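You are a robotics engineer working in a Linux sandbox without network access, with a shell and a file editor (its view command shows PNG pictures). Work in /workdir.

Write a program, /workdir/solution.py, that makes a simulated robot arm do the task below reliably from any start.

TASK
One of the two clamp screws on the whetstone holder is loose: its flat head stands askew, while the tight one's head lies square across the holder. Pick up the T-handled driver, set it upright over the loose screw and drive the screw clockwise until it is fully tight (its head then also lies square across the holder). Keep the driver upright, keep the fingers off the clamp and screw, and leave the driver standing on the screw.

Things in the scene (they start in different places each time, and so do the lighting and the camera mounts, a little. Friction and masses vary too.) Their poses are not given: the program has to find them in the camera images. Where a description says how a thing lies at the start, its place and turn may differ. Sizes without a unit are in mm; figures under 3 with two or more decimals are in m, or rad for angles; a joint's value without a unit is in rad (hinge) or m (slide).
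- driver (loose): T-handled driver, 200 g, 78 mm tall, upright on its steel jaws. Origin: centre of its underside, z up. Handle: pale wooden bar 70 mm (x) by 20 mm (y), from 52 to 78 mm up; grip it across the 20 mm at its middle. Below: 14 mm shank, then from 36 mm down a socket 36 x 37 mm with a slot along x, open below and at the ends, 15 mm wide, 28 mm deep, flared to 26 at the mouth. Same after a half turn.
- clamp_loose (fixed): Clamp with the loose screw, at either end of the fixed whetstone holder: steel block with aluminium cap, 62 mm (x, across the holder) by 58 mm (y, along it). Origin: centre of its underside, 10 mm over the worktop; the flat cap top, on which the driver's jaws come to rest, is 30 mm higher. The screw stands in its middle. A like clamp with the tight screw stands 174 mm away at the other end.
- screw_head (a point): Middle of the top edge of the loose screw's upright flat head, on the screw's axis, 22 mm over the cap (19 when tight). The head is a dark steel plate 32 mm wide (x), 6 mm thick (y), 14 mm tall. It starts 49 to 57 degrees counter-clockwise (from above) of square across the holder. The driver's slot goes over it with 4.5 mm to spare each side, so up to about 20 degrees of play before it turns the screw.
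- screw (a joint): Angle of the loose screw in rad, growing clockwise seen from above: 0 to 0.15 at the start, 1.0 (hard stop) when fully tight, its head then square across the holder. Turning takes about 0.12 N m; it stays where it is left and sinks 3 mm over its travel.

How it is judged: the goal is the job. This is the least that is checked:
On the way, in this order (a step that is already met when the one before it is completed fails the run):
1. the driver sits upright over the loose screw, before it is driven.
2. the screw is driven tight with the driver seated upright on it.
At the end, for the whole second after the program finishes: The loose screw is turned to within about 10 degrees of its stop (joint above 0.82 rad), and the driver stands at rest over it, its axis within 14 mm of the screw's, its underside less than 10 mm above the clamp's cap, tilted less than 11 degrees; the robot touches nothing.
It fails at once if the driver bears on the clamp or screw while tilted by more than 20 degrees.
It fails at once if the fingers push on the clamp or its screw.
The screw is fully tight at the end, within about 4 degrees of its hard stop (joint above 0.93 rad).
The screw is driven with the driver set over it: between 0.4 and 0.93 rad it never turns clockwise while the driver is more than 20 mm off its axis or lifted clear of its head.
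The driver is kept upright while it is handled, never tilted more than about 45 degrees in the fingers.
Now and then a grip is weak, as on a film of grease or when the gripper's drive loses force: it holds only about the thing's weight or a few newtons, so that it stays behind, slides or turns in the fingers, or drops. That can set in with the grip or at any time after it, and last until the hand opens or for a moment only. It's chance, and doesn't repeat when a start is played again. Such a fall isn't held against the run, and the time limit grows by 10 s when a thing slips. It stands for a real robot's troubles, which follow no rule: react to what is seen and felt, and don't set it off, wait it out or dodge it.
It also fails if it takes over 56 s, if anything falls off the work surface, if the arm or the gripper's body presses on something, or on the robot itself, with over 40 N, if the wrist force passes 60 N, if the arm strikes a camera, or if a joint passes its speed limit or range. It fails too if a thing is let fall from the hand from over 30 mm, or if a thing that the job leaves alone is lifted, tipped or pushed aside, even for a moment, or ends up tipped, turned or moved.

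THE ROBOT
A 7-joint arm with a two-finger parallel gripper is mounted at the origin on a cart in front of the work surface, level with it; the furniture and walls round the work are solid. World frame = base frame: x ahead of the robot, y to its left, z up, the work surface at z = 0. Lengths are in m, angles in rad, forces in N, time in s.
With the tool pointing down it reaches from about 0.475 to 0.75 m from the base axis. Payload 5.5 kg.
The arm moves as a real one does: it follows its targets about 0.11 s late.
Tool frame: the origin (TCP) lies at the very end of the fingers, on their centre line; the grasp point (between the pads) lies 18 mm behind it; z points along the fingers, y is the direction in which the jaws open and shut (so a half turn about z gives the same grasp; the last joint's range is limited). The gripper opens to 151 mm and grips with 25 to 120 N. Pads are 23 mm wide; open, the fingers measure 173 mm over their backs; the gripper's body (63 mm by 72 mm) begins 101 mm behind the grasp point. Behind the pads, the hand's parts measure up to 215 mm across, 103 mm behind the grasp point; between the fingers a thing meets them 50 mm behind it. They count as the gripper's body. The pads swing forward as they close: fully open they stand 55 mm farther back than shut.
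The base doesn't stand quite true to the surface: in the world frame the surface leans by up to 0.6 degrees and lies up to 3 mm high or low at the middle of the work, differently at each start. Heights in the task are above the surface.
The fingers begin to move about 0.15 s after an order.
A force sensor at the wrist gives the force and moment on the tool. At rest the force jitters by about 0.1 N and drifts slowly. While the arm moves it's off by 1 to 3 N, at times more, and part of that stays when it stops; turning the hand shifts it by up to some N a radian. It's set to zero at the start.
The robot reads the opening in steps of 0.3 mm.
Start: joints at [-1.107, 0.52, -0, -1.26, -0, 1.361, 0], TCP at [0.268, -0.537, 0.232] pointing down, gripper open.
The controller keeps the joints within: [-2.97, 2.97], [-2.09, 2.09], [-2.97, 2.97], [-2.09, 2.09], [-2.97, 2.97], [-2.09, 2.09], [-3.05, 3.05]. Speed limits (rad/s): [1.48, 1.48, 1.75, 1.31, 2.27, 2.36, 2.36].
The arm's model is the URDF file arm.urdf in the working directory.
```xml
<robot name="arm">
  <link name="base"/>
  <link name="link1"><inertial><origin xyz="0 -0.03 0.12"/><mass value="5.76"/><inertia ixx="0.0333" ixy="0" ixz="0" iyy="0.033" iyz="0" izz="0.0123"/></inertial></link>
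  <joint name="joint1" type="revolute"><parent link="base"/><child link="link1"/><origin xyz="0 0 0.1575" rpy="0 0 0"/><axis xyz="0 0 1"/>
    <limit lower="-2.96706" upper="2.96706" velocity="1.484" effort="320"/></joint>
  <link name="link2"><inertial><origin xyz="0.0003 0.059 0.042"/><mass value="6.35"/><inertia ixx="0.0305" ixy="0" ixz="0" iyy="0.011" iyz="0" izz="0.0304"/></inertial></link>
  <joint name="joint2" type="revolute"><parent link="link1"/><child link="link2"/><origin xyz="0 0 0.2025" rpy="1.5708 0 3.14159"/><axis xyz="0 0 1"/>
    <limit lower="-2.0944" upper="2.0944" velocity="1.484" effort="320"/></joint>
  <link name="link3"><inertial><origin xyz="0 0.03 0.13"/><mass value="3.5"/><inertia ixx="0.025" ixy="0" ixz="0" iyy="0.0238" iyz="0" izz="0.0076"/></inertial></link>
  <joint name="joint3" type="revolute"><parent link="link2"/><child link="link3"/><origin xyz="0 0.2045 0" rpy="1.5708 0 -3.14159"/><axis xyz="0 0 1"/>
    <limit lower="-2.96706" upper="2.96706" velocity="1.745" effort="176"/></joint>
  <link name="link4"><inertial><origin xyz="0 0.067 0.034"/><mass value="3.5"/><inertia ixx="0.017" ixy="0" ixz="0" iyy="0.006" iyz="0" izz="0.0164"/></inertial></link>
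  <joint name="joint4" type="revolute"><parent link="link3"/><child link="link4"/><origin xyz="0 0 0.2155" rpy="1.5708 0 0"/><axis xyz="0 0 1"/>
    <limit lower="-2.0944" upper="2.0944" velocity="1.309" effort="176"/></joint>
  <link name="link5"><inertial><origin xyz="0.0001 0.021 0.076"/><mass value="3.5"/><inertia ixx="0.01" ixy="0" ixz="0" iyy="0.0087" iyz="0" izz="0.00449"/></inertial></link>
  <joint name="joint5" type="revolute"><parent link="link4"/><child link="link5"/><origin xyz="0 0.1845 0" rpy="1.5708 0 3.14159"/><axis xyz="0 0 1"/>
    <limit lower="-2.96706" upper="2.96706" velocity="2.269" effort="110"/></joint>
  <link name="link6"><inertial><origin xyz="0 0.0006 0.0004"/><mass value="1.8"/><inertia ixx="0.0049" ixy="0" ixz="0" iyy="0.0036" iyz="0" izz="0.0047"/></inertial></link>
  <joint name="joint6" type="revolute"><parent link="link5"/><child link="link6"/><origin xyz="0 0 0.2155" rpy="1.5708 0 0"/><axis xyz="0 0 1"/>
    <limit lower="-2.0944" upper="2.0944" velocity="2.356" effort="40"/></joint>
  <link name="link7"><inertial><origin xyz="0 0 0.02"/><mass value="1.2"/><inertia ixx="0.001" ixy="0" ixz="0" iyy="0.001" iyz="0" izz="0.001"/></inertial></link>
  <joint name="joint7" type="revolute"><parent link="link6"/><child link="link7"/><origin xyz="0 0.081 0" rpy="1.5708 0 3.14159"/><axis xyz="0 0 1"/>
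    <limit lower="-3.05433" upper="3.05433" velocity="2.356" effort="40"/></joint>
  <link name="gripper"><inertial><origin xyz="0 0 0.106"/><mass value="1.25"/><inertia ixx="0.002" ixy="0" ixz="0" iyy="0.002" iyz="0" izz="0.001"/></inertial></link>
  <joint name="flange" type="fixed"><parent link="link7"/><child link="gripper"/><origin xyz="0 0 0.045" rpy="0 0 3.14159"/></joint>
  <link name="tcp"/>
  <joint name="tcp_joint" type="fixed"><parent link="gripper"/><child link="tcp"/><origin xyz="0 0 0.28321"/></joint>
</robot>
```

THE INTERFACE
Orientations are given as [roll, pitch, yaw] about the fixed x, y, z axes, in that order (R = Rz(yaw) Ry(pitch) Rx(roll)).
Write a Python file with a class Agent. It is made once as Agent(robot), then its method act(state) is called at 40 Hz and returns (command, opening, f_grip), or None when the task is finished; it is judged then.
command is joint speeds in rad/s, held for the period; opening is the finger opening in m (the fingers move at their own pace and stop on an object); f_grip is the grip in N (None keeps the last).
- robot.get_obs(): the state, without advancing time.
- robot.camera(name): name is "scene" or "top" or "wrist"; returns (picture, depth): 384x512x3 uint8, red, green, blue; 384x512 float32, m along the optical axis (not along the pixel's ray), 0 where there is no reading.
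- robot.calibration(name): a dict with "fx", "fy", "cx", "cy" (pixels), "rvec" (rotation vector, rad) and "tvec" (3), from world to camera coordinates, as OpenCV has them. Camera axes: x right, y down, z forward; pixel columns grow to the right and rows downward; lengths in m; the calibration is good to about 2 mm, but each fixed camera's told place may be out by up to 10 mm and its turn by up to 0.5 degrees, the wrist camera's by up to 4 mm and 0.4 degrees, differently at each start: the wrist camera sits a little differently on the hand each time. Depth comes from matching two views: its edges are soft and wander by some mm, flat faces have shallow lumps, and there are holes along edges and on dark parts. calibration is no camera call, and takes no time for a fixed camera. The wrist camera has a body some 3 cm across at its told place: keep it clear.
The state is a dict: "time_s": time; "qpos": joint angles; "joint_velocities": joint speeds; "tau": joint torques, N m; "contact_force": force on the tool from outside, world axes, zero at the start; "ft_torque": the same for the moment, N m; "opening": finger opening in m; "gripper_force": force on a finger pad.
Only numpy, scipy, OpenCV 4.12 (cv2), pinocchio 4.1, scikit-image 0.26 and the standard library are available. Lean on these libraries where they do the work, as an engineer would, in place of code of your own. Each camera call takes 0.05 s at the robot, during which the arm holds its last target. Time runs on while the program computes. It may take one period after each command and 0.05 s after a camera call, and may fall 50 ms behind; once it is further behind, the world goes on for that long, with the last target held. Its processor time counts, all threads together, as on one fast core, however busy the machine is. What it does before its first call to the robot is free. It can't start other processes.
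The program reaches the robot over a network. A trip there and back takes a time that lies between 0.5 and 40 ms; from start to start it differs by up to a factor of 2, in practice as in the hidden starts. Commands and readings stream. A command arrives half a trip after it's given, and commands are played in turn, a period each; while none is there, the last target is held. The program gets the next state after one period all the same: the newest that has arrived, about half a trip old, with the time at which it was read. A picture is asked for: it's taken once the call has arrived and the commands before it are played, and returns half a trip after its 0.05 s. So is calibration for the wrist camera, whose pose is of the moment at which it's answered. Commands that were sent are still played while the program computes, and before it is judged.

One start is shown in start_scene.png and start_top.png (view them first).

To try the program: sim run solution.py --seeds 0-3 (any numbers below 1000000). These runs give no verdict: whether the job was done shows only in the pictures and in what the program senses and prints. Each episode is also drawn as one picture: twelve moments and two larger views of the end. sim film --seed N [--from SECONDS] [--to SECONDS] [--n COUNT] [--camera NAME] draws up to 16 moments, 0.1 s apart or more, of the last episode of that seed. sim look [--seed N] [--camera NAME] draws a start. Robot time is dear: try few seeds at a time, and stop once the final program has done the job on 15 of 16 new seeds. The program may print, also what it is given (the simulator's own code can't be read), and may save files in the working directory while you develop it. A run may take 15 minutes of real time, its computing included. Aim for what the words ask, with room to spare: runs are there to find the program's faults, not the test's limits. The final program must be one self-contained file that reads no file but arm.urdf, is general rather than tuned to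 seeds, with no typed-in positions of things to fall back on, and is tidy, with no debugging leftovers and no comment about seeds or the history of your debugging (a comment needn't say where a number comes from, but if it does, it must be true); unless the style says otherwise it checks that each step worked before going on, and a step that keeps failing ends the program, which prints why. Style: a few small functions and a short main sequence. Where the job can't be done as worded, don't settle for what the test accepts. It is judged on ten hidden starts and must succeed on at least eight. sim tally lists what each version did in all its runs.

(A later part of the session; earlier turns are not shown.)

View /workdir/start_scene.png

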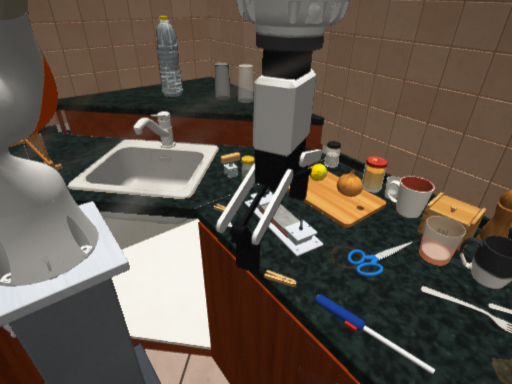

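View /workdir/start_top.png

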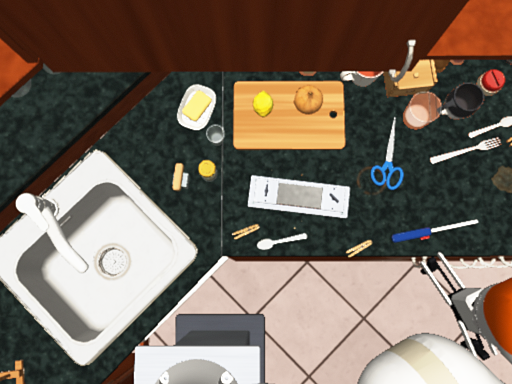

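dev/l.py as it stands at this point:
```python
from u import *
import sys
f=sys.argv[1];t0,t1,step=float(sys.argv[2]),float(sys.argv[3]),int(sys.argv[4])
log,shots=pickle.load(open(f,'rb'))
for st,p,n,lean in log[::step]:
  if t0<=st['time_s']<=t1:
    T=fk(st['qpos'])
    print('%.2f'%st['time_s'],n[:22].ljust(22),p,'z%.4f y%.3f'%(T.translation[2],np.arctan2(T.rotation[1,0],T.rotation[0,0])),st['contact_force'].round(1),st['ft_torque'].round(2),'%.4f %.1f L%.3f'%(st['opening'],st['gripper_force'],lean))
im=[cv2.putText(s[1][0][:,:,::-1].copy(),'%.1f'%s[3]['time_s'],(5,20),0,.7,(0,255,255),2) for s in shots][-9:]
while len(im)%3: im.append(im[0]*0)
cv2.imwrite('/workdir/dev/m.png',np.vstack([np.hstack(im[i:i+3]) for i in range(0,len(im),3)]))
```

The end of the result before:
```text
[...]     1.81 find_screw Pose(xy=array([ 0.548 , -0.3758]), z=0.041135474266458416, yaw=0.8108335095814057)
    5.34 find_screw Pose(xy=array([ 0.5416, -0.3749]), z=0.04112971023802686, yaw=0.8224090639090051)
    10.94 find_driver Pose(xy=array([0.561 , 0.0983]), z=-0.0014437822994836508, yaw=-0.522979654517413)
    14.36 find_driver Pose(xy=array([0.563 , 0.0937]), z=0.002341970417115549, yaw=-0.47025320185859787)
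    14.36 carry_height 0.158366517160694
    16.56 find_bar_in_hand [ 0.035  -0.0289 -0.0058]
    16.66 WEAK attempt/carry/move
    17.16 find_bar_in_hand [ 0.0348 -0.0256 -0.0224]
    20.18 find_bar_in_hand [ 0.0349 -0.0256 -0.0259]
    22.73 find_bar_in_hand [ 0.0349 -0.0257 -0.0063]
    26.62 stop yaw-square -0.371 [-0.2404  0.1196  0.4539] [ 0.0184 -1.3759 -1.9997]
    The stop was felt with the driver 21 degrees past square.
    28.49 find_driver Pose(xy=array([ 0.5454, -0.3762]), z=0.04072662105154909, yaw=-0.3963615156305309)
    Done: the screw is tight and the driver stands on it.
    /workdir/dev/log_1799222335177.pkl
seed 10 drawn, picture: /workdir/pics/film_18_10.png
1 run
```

```bash
cd /workdir; python dev/l.py dev/log_1799222335177.pkl 16.4 17.3 2 | cut -c1-160; sed -n '185,460p' solution.py; sim run solution.py --seeds 100-103
```

```text
16.43 attempt/grip/look_at_g [ 0.563   0.0937  0.0503 -0.4703] z0.0507 y-0.470 [-1.1 -0.9 10.7] [-0.17  0.46  0.03] 0.0176 59.6 L0.000
16.48 attempt/grip/look_at_g [ 0.563   0.0937  0.0503 -0.4703] z0.0507 y-0.470 [-1.2 -0.8 10.6] [-0.17  0.46  0.01] 0.0176 59.6 L0.000
16.53 attempt/grip/look_at_g [ 0.563   0.0937  0.0503 -0.4703] z0.0507 y-0.470 [-1.1 -0.9 10.7] [-0.17  0.47  0.02] 0.0176 59.6 L0.000
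16.66 attempt/carry/move     [ 0.563   0.0937  0.0508 -0.4703] z0.0506 y-0.470 [ 0.2 -0.6 -1.7] [ 0.06 -0.02  0.02] 0.0190 29.8 L0.000
16.71 attempt/carry/move     [ 0.563   0.0937  0.0535 -0.4703] z0.0505 y-0.470 [ 0.4 -0.4 -1.4] [ 0.06 -0.11  0.03] 0.0193 16.8 L0.000
16.76 attempt/carry/move     [ 0.563   0.0937  0.0573 -0.4703] z0.0511 y-0.470 [ 0.2 -0.4 -2.5] [ 0.07 -0.04  0.02] 0.0193 15.1 L0.000
16.81 attempt/carry/move     [ 0.563   0.0937  0.0608 -0.4703] z0.0531 y-0.470 [ 0.5  0.4 -2.1] [ 0.1  -0.03  0.02] 0.0193 14.1 L0.000
16.86 attempt/carry/move     [ 0.563   0.0937  0.0623 -0.4703] z0.0561 y-0.470 [-0.2 -0.6 -2.1] [0.02 0.01 0.03] 0.0169 64.7 L0.000
16.91 attempt/carry/look_at_ [ 0.563   0.0937  0.0623 -0.4703] z0.0591 y-0.470 [ 0.2 -0.8 -0.9] [0.01 0.01 0.03] 0.0169 64.7 L0.000
16.96 attempt/carry/look_at_ [ 0.563   0.0937  0.0623 -0.4703] z0.0610 y-0.470 [ 0.1 -1.2 -1.5] [ 0.03 -0.01  0.02] 0.0169 64.7 L0.000
17.01 attempt/carry/look_at_ [ 0.563   0.0937  0.0623 -0.4703] z0.0618 y-0.470 [ 0.1 -0.6 -2.1] [0.03 0.   0.02] 0.0169 64.7 L0.000
17.06 attempt/carry/look_at_ [ 0.563   0.0937  0.0623 -0.4703] z0.0621 y-0.470 [-0.1 -0.5 -2.2] [0.03 0.   0.02] 0.0169 64.7 L0.000
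17.11 attempt/carry/look_at_ [ 0.563   0.0937  0.0623 -0.4703] z0.0622 y-0.470 [-0.  -0.6 -2.5] [0.01 0.01 0.03] 0.0169 64.7 L0.000
17.16 attempt/carry/look_at_ [ 0.563   0.0937  0.0623 -0.4703] z0.0622 y-0.470 [-0.1 -0.6 -2.3] [0.02 0.01 0.02] 0.0169 64.7 L0.000
17.28 attempt/carry/move     [ 0.563   0.0937  0.0641 -0.4703] z0.0622 y-0.470 [-0.1 -0.6 -2.5] [0.02 0.   0.02] 0.0169 64.7 L0.000
    def __init__(self, robot, state):
        self.robot, self.state = robot, state
        self.model = pin.buildModelFromUrdf("arm.urdf")
        self.data = self.model.createData()
        self.tcp = self.model.getFrameId("tcp")
        self.q = np.array(state["qpos"], float)
        hand = self.frame(self.q)
        self.pose = np.r_[hand.translation, pin.rpy.matrixToRpy(hand.rotation)[2]]
        self.home = self.pose.copy()
        self.opening, self.force = OPEN, CLOSING_FORCE
        self.overhang = np.empty((0, 3))
        self.camera_shift = np.zeros(2)   # correction of the wrist camera, in the hand's yaw frame

    def frame(self, q):
        pin.framesForwardKinematics(self.model, self.data, np.asarray(q, float))
        return self.data.oMf[self.tcp].copy()

    def lean(self, pose):
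        """Angle by which the hand leans back to keep the wrist clear of the overhang."""
        offset = self.overhang - pose[:3] - [0.0, 0.0, WRIST_LENGTH]
        chord = WRIST_CLEARANCE ** 2 - offset[:, 1] ** 2 - offset[:, 2] ** 2
        level = chord > 0
        return (np.sqrt(chord[level]) - offset[level, 0]).max(initial=0.0) / WRIST_LENGTH

    def command(self):
        rotation = pin.rpy.rpyToMatrix(0, -self.lean(self.pose), 0) @ pin.rpy.rpyToMatrix(np.pi, 0, self.pose[3])
        q = self.q.copy()
        for _ in range(3):
            hand = self.frame(q)
            error = np.r_[self.pose[:3] - hand.translation, pin.log3(rotation @ hand.rotation.T)]
            jacobian = pin.computeFrameJacobian(self.model, self.data, q, self.tcp, pin.LOCAL_WORLD_ALIGNED)
            jacobian[:, 2] = 0.0   # joint 3 stays put, which keeps the elbow up
            q += np.linalg.lstsq(jacobian, error, rcond=None)[0]
        speed = (q - self.q) / DT
        speed /= max(1.0, np.max(abs(speed) / (0.8 * self.model.velocityLimit)))
        self.q += speed * DT
        return speed, self.opening, self.force

    def wait(self, seconds):
        for _ in range(round(seconds / DT)):
            yield

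    def move(self, xy=None, z=None, yaw=None, speed=0.35):
        """Smooth straight move; what is not given stays as it is."""
        start, goal = self.pose.copy(), self.pose.copy()
        for index, value in ((slice(0, 2), xy), (2, z), (3, yaw)):
            if value is not None:
                goal[index] = value
        distance = np.linalg.norm((goal - start)[:3])
        seconds = max(0.1, 1.5 * distance / speed, np.sqrt(6 * distance / ACCELERATION),
                      abs(goal[3] - start[3]) / YAW_RATE, abs(self.lean(goal) - self.lean(start)) / LEAN_RATE)
        for t in np.linspace(0, 1, int(seconds / DT) + 2)[1:]:
            self.pose = start + (goal - start) * t * t * (3 - 2 * t)
            yield

    def lower(self, z):
        """Go down until the tool meets what is expected at z, or anything sooner, and rest on it."""
        readings = []
        for _ in self.wait(0.1):
            yield
            readings.append(self.state["contact_force"][2])
        limit = np.mean(readings) + TOUCH_FORCE
        while self.pose[2] > z - 0.004 and self.state["contact_force"][2] < limit and self.holding():
            self.pose[2] -= DT * (0.03 if self.pose[2] > z + 0.004 else 0.006)
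            yield
        self.pose[2] = self.frame(self.state["qpos"]).translation[2]

    def holding(self):
        return HOLDING[0] < self.state["opening"] < HOLDING[1]

    def look(self):
        yield from self.wait(0.3)
        return View(self.robot, "wrist", rot2(self.pose[3]) @ self.camera_shift)


# ---------------------------------------------------------------- steps

def locate_loose_screw(arm, ends, square):
    """Find the askew head. Two views half a turn apart cancel, and measure, the camera's offset."""
    yaw = square + ASKEW
    for xy in sorted(ends, key=lambda end: np.linalg.norm(end - arm.pose[:2])):
        yield from arm.move(xy, CAP_HEIGHT + LOOK_HEIGHT, yaw - np.pi)
        first = find_screw((yield from arm.look()), xy)
        if abs(wrap(first.yaw - yaw)) < ASKEW / 2:
            break
    else:
        raise Failure("neither screw head stands askew")
    yield from arm.move(first.xy, yaw=yaw)
    second = find_screw((yield from arm.look()), first.xy)
    if np.linalg.norm(first.xy - second.xy) > 0.02:
        raise Failure("two views of the loose screw disagree")
    arm.camera_shift = rot2(-yaw) @ (first.xy - second.xy) / 2
    yaw += (wrap(first.yaw - yaw) + wrap(second.yaw - yaw)) / 2
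    return Pose((first.xy + second.xy) / 2, (first.z + second.z) / 2, yaw)


def locate_driver(arm, guess, screw):
    """Look closely at the driver; if it is not near the guess, search with the top camera."""
    middle = screw.yaw - (ASKEW + PLAY) / 2   # of the bar's two directions, use the one nearer this
    for _ in range(4):
        yaw = middle + wrap(guess.yaw - middle)
        stand_back = rot2(yaw) @ [0.025, 0.0]   # so that the fingers do not hide the bar
        yield from arm.move(guess.xy - stand_back, max(guess.z, screw.z) + LOOK_HEIGHT, yaw)
        view = yield from arm.look()
        driver = find_driver(view, np.where(view.valid, view.xyz[..., 2], -1.0))
        if driver and driver.z < screw.z - CAP_HEIGHT - 0.008:
            break   # the bar is too low for a driver that stands
        if driver and np.linalg.norm(driver.xy - guess.xy) < 0.03:
            return driver._replace(yaw=yaw + wrap(driver.yaw - yaw))
        if not driver:
            yield from arm.move(arm.home[:2], arm.home[2], arm.home[3])
            view = View(arm.robot, "top")
            driver = find_driver(view, heights(view))
        if not driver:
            break
        guess = driver
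    raise Failure("the driver is not standing upright anywhere in sight")


def on_screw(driver, screw):
    return np.linalg.norm(driver.xy - screw.xy) < 0.01 and abs(driver.z - screw.z) < 0.005


def look_at_grip(arm):
    view = yield from arm.look()
    if not arm.holding():
        raise Setback("the fingers do not hold the bar")
    return find_bar_in_hand(view, arm.frame(arm.state["qpos"]))


def check_squeeze(arm):
    if arm.state["gripper_force"] < 0.6 * GRIP_FORCE:
        raise Setback("the grip has gone weak")


def slipped(slip):
    """Whether a change of the bar's place in the hand is more than the camera's noise."""
    return np.any(abs(slip) > [0.004, 0.004, 0.07])


def grip(arm, driver):
    """Close on the middle of the bar; returns how the bar then lies in the hand."""
    yield from arm.move(driver.xy, yaw=driver.yaw)
    yield from arm.move(z=driver.z + GRIP_HEIGHT, speed=0.15)
    yield from arm.wait(0.1)
    arm.opening, arm.force = 0.0, CLOSING_FORCE   # gently, as the closing pads push the bar down
    yield from arm.wait(0.45)
    arm.force = GRIP_FORCE
    return (yield from look_at_grip(arm))


def carry(arm, driver, screw, held, height):
    """Bring the driver over the screw; returns its slip in the fingers."""
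    if on_screw(driver, screw):
        yield from arm.move(z=arm.pose[2] + 0.003)
        yield from arm.move(screw.xy, speed=0.02)
    else:
        yield from arm.move(z=arm.pose[2] + 0.012)
        if slipped((yield from look_at_grip(arm)) - held):
            raise Setback("the driver did not come up with the hand")
        check_squeeze(arm)
        yield from arm.move(z=height)
        check_squeeze(arm)
        yield from arm.move(screw.xy, yaw=screw.yaw)
    return (yield from look_at_grip(arm)) - held


def seat(arm, screw, held, slip):
    """Lower the slot over the head until the jaws rest on the cap; returns the slip by then."""
    shift, sag, tilt = slip
    if abs(tilt) > 0.15:
        raise Setback("the driver has tilted in the fingers")
    if slipped(slip):
        yield from arm.move(screw.xy - rot2(arm.pose[3]) @ [shift - DRIVER_HEIGHT * tilt, 0.0])
    seated = screw.z + GRIP_HEIGHT + sag
    yield from arm.move(z=min(arm.pose[2], seated + HEAD_HEIGHT + 0.008))
    yield from arm.wait(0.1)
    yield from arm.lower(seated)
    slip = (yield from look_at_grip(arm)) - held
    if arm.pose[2] - GRIP_HEIGHT - slip[1] > screw.z + 0.005:
        raise Setback("the driver did not go down over the head")
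    return slip


def put_back(arm, driver, height):
    """Stand the driver, if it is still held, where it was picked up."""
    if not arm.holding():
        return
    if np.linalg.norm(arm.pose[:2] - driver.xy) > 0.01:
        yield from arm.move(z=height)
        yield from arm.move(driver.xy, yaw=driver.yaw)
    yield from arm.move(z=min(arm.pose[2], driver.z + GRIP_HEIGHT + 0.035))
    yield from arm.wait(0.2)
    yield from arm.lower(driver.z + GRIP_HEIGHT)


def drive(arm, square):
    """Turn clockwise until the hard stop is felt, and take the load off; True if it is tight."""
    trouble = None
    while arm.state["ft_torque"][2] < STOP_TORQUE and not trouble:
        if not arm.holding():
            trouble = "the bar has turned in the fingers"
        elif np.linalg.norm(arm.state["contact_force"]) > JAM_FORCE:
            trouble = "the driver binds on the screw"
        elif arm.pose[3] < square - PLAY - 0.25:
            trouble = "the screw's stop was not felt"
        arm.pose[3] -= DT * (0.6 if arm.pose[3] > square - 0.05 else 0.15)
        yield
    past_square = square - arm.pose[3]
    if not trouble and past_square < PLAY / 2:
        trouble = "the driver jammed before the head was square"
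    yield from arm.move(yaw=arm.pose[3] + 0.1)
    yield from arm.wait(0.2)
    print(f"Setback: {trouble}" if trouble else
          f"The stop was felt with the driver {np.degrees(past_square):.0f} degrees past square.")
    return not trouble


def attempt(arm, driver, screw, square, height):
    """One go with one grip, which ends with the driver set down; True if the screw is tight."""
    try:
        held = yield from grip(arm, driver)
        slip = yield from carry(arm, driver, screw, held, height)
        slip = yield from seat(arm, screw, held, slip)
    except Setback as reason:
        print("Setback:", reason)
        yield from put_back(arm, driver, height)
        return False
    if slipped(slip):
        print("Setback: the driver is seated, but has slipped in the fingers")
        return False
    return (yield from drive(arm, square))


def release(arm):
    """Open, and draw the fingers up off the bar."""
    arm.opening = OPEN
    yield from arm.wait(0.5)
    if arm.state["opening"] < OPEN - 0.005:
        yield from arm.wait(1.0)
    if arm.state["opening"] < OPEN - 0.005:
        raise Failure("the fingers do not open")
    yield from arm.move(z=min(arm.pose[2] + 0.05, 0.17), speed=0.2)


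def job(arm):
    view = View(arm.robot, "top")
    height = heights(view)
    ends, square = find_holder(view, height)
    driver = find_driver(view, height)
    if not driver:
        raise Failure("the driver is not in sight")
    obstacles = find_obstacles(view, height, driver)
    arm.overhang = find_overhang(view, arm.home[0] + 0.2)

    screw = yield from locate_loose_screw(arm, ends, square)
    driver = yield from locate_driver(arm, driver, screw)
    for _ in range(ATTEMPTS):
        tight = yield from attempt(arm, driver, screw, square, carry_height(obstacles, driver, screw))
        yield from release(arm)
        driver = yield from locate_driver(arm, Pose(arm.pose[:2].copy(), screw.z, arm.pose[3]), screw)
        if tight and on_screw(driver, screw):
            print("Done: the screw is tight and the driver stands on it.")
            return
    raise Failure(f"the job is not done after {ATTEMPTS} attempts")


class Agent:
    def __init__(self, robot):
        self.arm = Arm(robot, robot.get_obs())
        self.steps = job(self.arm)

    def act(self, state):
        self.arm.state = state
        try:
            next(self.steps)
seed 100: ran (21.85 s, 0.06 s of it while the program computed)
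  peaks (forces smoothed over 0.04 s; joint_speed as a share of its limit): {'wrist_N': 11.24, 'joint_speed': 0.78}
  printed:
    The stop was felt with the driver 21 degrees past square.
    Done: the screw is tight and the driver stands on it.
seed 101: ran (23.24 s, 0.06 s of it while the program computed)
  peaks (forces smoothed over 0.04 s; joint_speed as a share of its limit): {'wrist_N': 13.3, 'joint_speed': 0.79}
  printed:
    The stop was felt with the driver 21 degrees past square.
    Done: the screw is tight and the driver stands on it.
seed 102: ran (21.59 s)
  peaks (forces smoothed over 0.04 s; joint_speed as a share of its limit): {'wrist_N': 16.24, 'joint_speed': 0.72}
  printed:
    The stop was felt with the driver 19 degrees past square.
    Done: the screw is tight and the driver stands on it.
seed 103: ran (23.04 s, 0.05 s of it while the program computed)
  peaks (forces smoothed over 0.04 s; joint_speed as a share of its limit): {'wrist_N': 15.03, 'joint_speed': 0.8}
  printed:
    The stop was felt with the driver 20 degrees past square.
    Done: the screw is tight and the driver stands on it.
seed 100 drawn, picture: /workdir/pics/film_22_100.png
seed 101 drawn, picture: /workdir/pics/film_22_101.png
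seed 102 drawn, picture: /workdir/pics/film_22_102.png
seed 103 drawn, picture: /workdir/pics/film_22_103.png
4 run
```

```bash
cd /workdir; sim run solution.py --seeds 104-109 | grep -v drawn
```

```text
seed 104: ran (22.9 s)
  peaks (forces smoothed over 0.04 s; joint_speed as a share of its limit): {'wrist_N': 11.63, 'joint_speed': 0.8}
  printed:
    The stop was felt with the driver 21 degrees past square.
    Done: the screw is tight and the driver stands on it.
seed 105: ran (22.42 s)
  peaks (forces smoothed over 0.04 s; joint_speed as a share of its limit): {'wrist_N': 16.63, 'joint_speed': 0.68}
  printed:
    The stop was felt with the driver 21 degrees past square.
    Done: the screw is tight and the driver stands on it.
seed 106: ran (22.55 s)
  peaks (forces smoothed over 0.04 s; joint_speed as a share of its limit): {'wrist_N': 11.51, 'joint_speed': 0.65}
  printed:
    The stop was felt with the driver 21 degrees past square.
    Done: the screw is tight and the driver stands on it.
seed 107: ran (22.53 s)
  peaks (forces smoothed over 0.04 s; joint_speed as a share of its limit): {'wrist_N': 14.59, 'joint_speed': 0.72}
  printed:
    The stop was felt with the driver 22 degrees past square.
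    Done: the screw is tight and the driver stands on it.
seed 108: ran (21.61 s)
  peaks (forces smoothed over 0.04 s; joint_speed as a share of its limit): {'wrist_N': 14.79, 'joint_speed': 0.72}
  printed:
    The stop was felt with the driver 21 degrees past square.
    Done: the screw is tight and the driver stands on it.
seed 109: ran (23.09 s)
  peaks (forces smoothed over 0.04 s; joint_speed as a share of its limit): {'wrist_N': 12.97, 'joint_speed': 0.79}
  printed:
    The stop was felt with the driver 20 degrees past square.
    Done: the screw is tight and the driver stands on it.
6 run
```

```bash
cd /workdir; sim run solution.py --seeds 110-115 | grep -v drawn; sim tally; python - <<'E'
import cv2,glob,numpy as np
fs=[sorted(glob.glob(f'/workdir/pics/film_*_{s}.png'))[-1] for s in range(100,116)]
im=[cv2.resize(cv2.imread(f)[675:,:600],(400,300)) for f in fs]
cv2.imwrite('/workdir/dev/m.png',np.vstack([np.hstack(im[i:i+4]) for i in range(0,16,4)]))
im=[cv2.imread(f)[675+70:675+300,600+150:600+450] for f in fs]
E
```

View /workdir/dev/m.png

```text
seed 110: ran (22.06 s)
  peaks (forces smoothed over 0.04 s; joint_speed as a share of its limit): {'wrist_N': 14.06, 'joint_speed': 0.78}
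  printed:
    The stop was felt with the driver 20 degrees past square.
    Done: the screw is tight and the driver stands on it.
seed 111: ran (22.43 s, 0.05 s of it while the program computed)
  peaks (forces smoothed over 0.04 s; joint_speed as a share of its limit): {'wrist_N': 13.78, 'joint_speed': 0.8}
  printed:
    The stop was felt with the driver 19 degrees past square.
    Done: the screw is tight and the driver stands on it.
seed 112: ran (22.35 s)
  peaks (forces smoothed over 0.04 s; joint_speed as a share of its limit): {'wrist_N': 14.34, 'joint_speed': 0.79}
  printed:
    The stop was felt with the driver 22 degrees past square.
    Done: the screw is tight and the driver stands on it.
seed 113: ran (22.07 s)
  peaks (forces smoothed over 0.04 s; joint_speed as a share of its limit): {'wrist_N': 11.83, 'joint_speed': 0.63}
  printed:
    The stop was felt with the driver 22 degrees past square.
    Done: the screw is tight and the driver stands on it.
seed 114: ran (22.67 s)
  peaks (forces smoothed over 0.04 s; joint_speed as a share of its limit): {'wrist_N': 11.33, 'joint_speed': 0.71}
  printed:
    The stop was felt with the driver 21 degrees past square.
    Done: the screw is tight and the driver stands on it.
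seed 115: ran (22.52 s)
  peaks (forces smoothed over 0.04 s; joint_speed as a share of its limit): {'wrist_N': 11.85, 'joint_speed': 0.65}
  printed:
    The stop was felt with the driver 21 degrees past square.
    Done: the screw is tight and the driver stands on it.
6 run
versions 1-1: 2 runs
version 2, dev/ex.py: 2 runs, on seeds 11,14; peak wrist force 2 N, highest fall 0 mm, largest shift of a thing to be left alone 0 mm
version 3, dev/t.py: 2 runs, on seeds 11,14; peak wrist force 17 N, highest fall 0 mm, largest shift of a thing to be left alone 0 mm
version 4, dev/t.py: 4 runs, on seeds 11,15,26,34; peak wrist force 28 N, highest fall 0 mm, largest shift of a thing to be left alone 0 mm
version 5, dev/f_lift.py: 1 runs, on seeds 28; peak wrist force 4 N, highest fall 0 mm, largest shift of a thing to be left alone 0 mm
version 6, dev/f_drive.py: 1 runs, on seeds 23; peak wrist force 22 N, highest fall 0 mm, largest shift of a thing to be left alone 0 mm
version 7, dev/f_seat.py: 1 runs, on seeds 38; peak wrist force 40 N, highest fall 6 mm, largest shift of a thing to be left alone 0 mm
version 8, dev/f_slide.py: 1 runs, on seeds 36; peak wrist force 14 N, highest fall 2 mm, largest shift of a thing to be left alone 0 mm
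version 9, dev/w.py: 1 runs, on seeds 28; peak wrist force 2 N, highest fall 0 mm, largest shift of a thing to be left alone 0 mm
version 10, dev/f_lift.py: 1 runs, on seeds 28; peak wrist force 13 N, highest fall 2 mm, largest shift of a thing to be left alone 0 mm
version 11, dev/f_drop.py: 1 runs, on seeds 10; peak wrist force 21 N, highest fall 74 mm, largest shift of a thing to be left alone 0 mm
version 12, dev/f_s.py: 1 runs, on seeds 10; peak wrist force 11 N, highest fall 0 mm, largest shift of a thing to be left alone 0 mm
version 13, solution.py as it stands: 16 runs, on seeds 100-115; peak wrist force 17 N, highest fall 0 mm, largest shift of a thing to be left alone 0 mm
```

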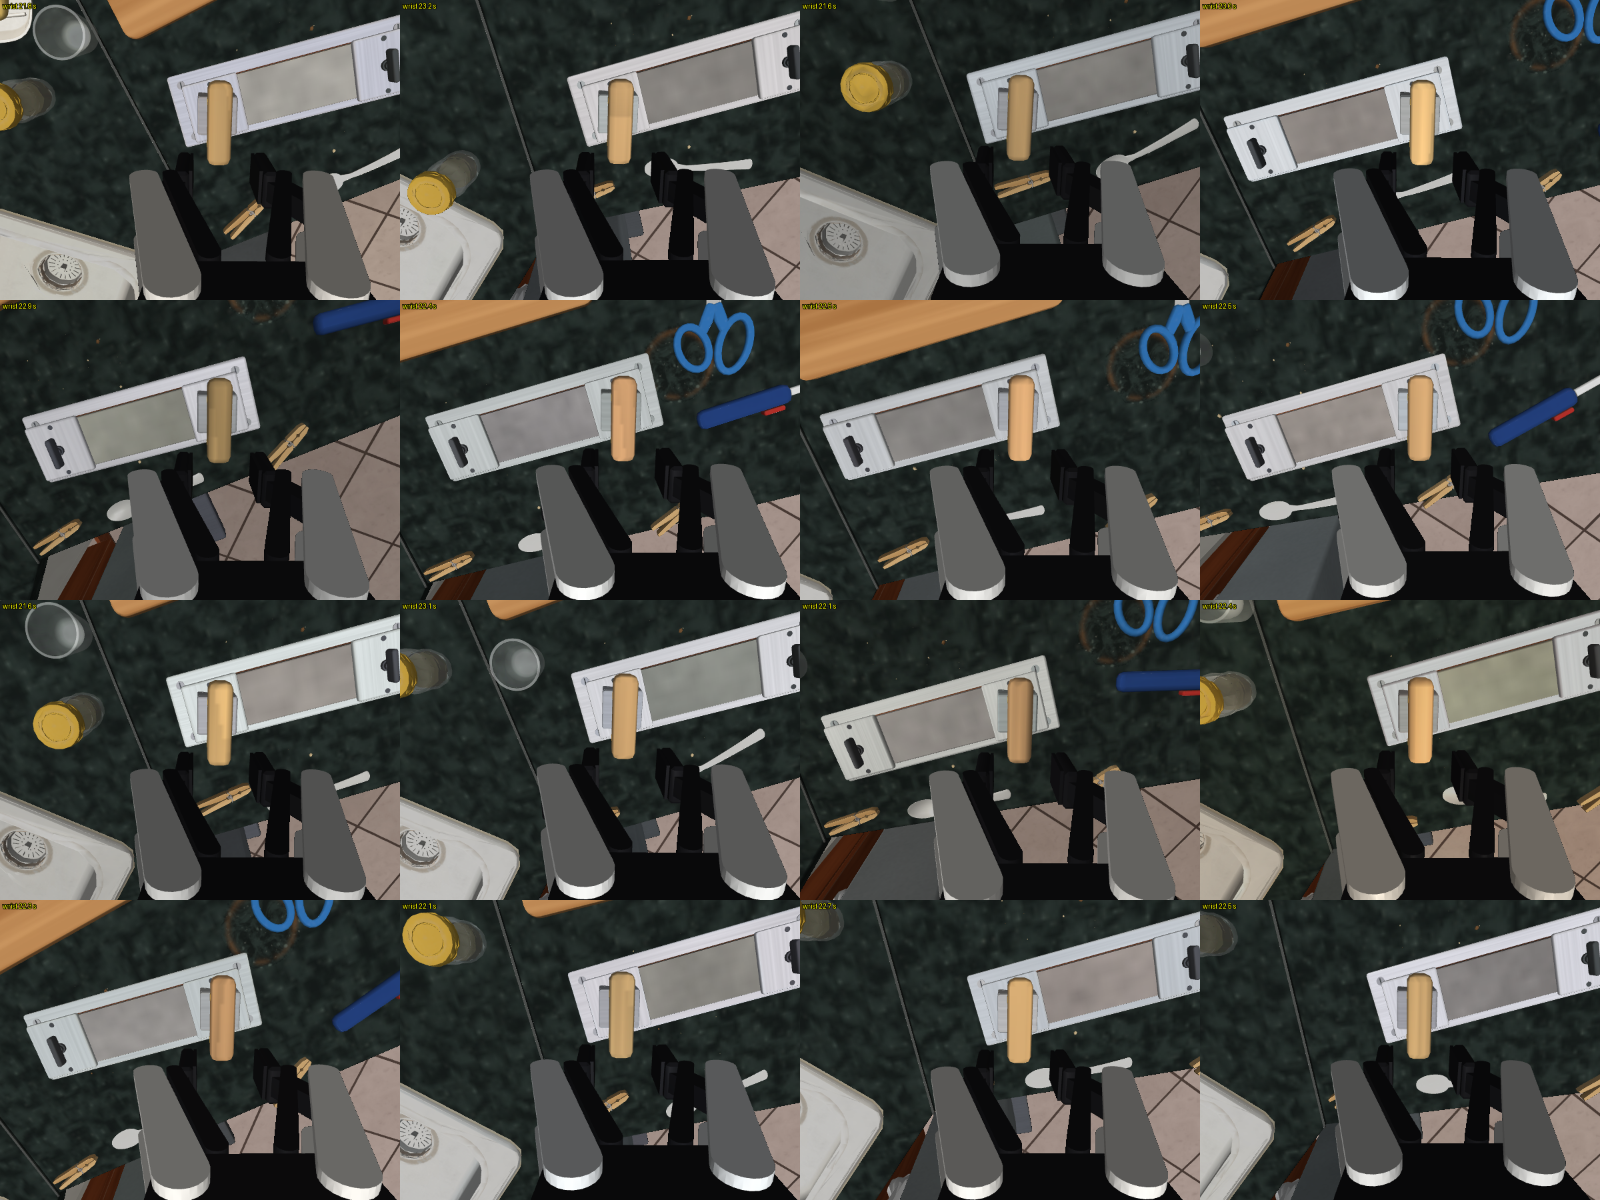

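```bash
cd /workdir; rm -rf dev __pycache__; ls; sim tally | tail -1
```

```text
arm.urdf
pics
solution.py
start_scene.png
start_top.png
version 13, solution.py as it stands: 16 runs, on seeds 100-115; peak wrist force 17 N, highest fall 0 mm, largest shift of a thing to be left alone 0 mm
```

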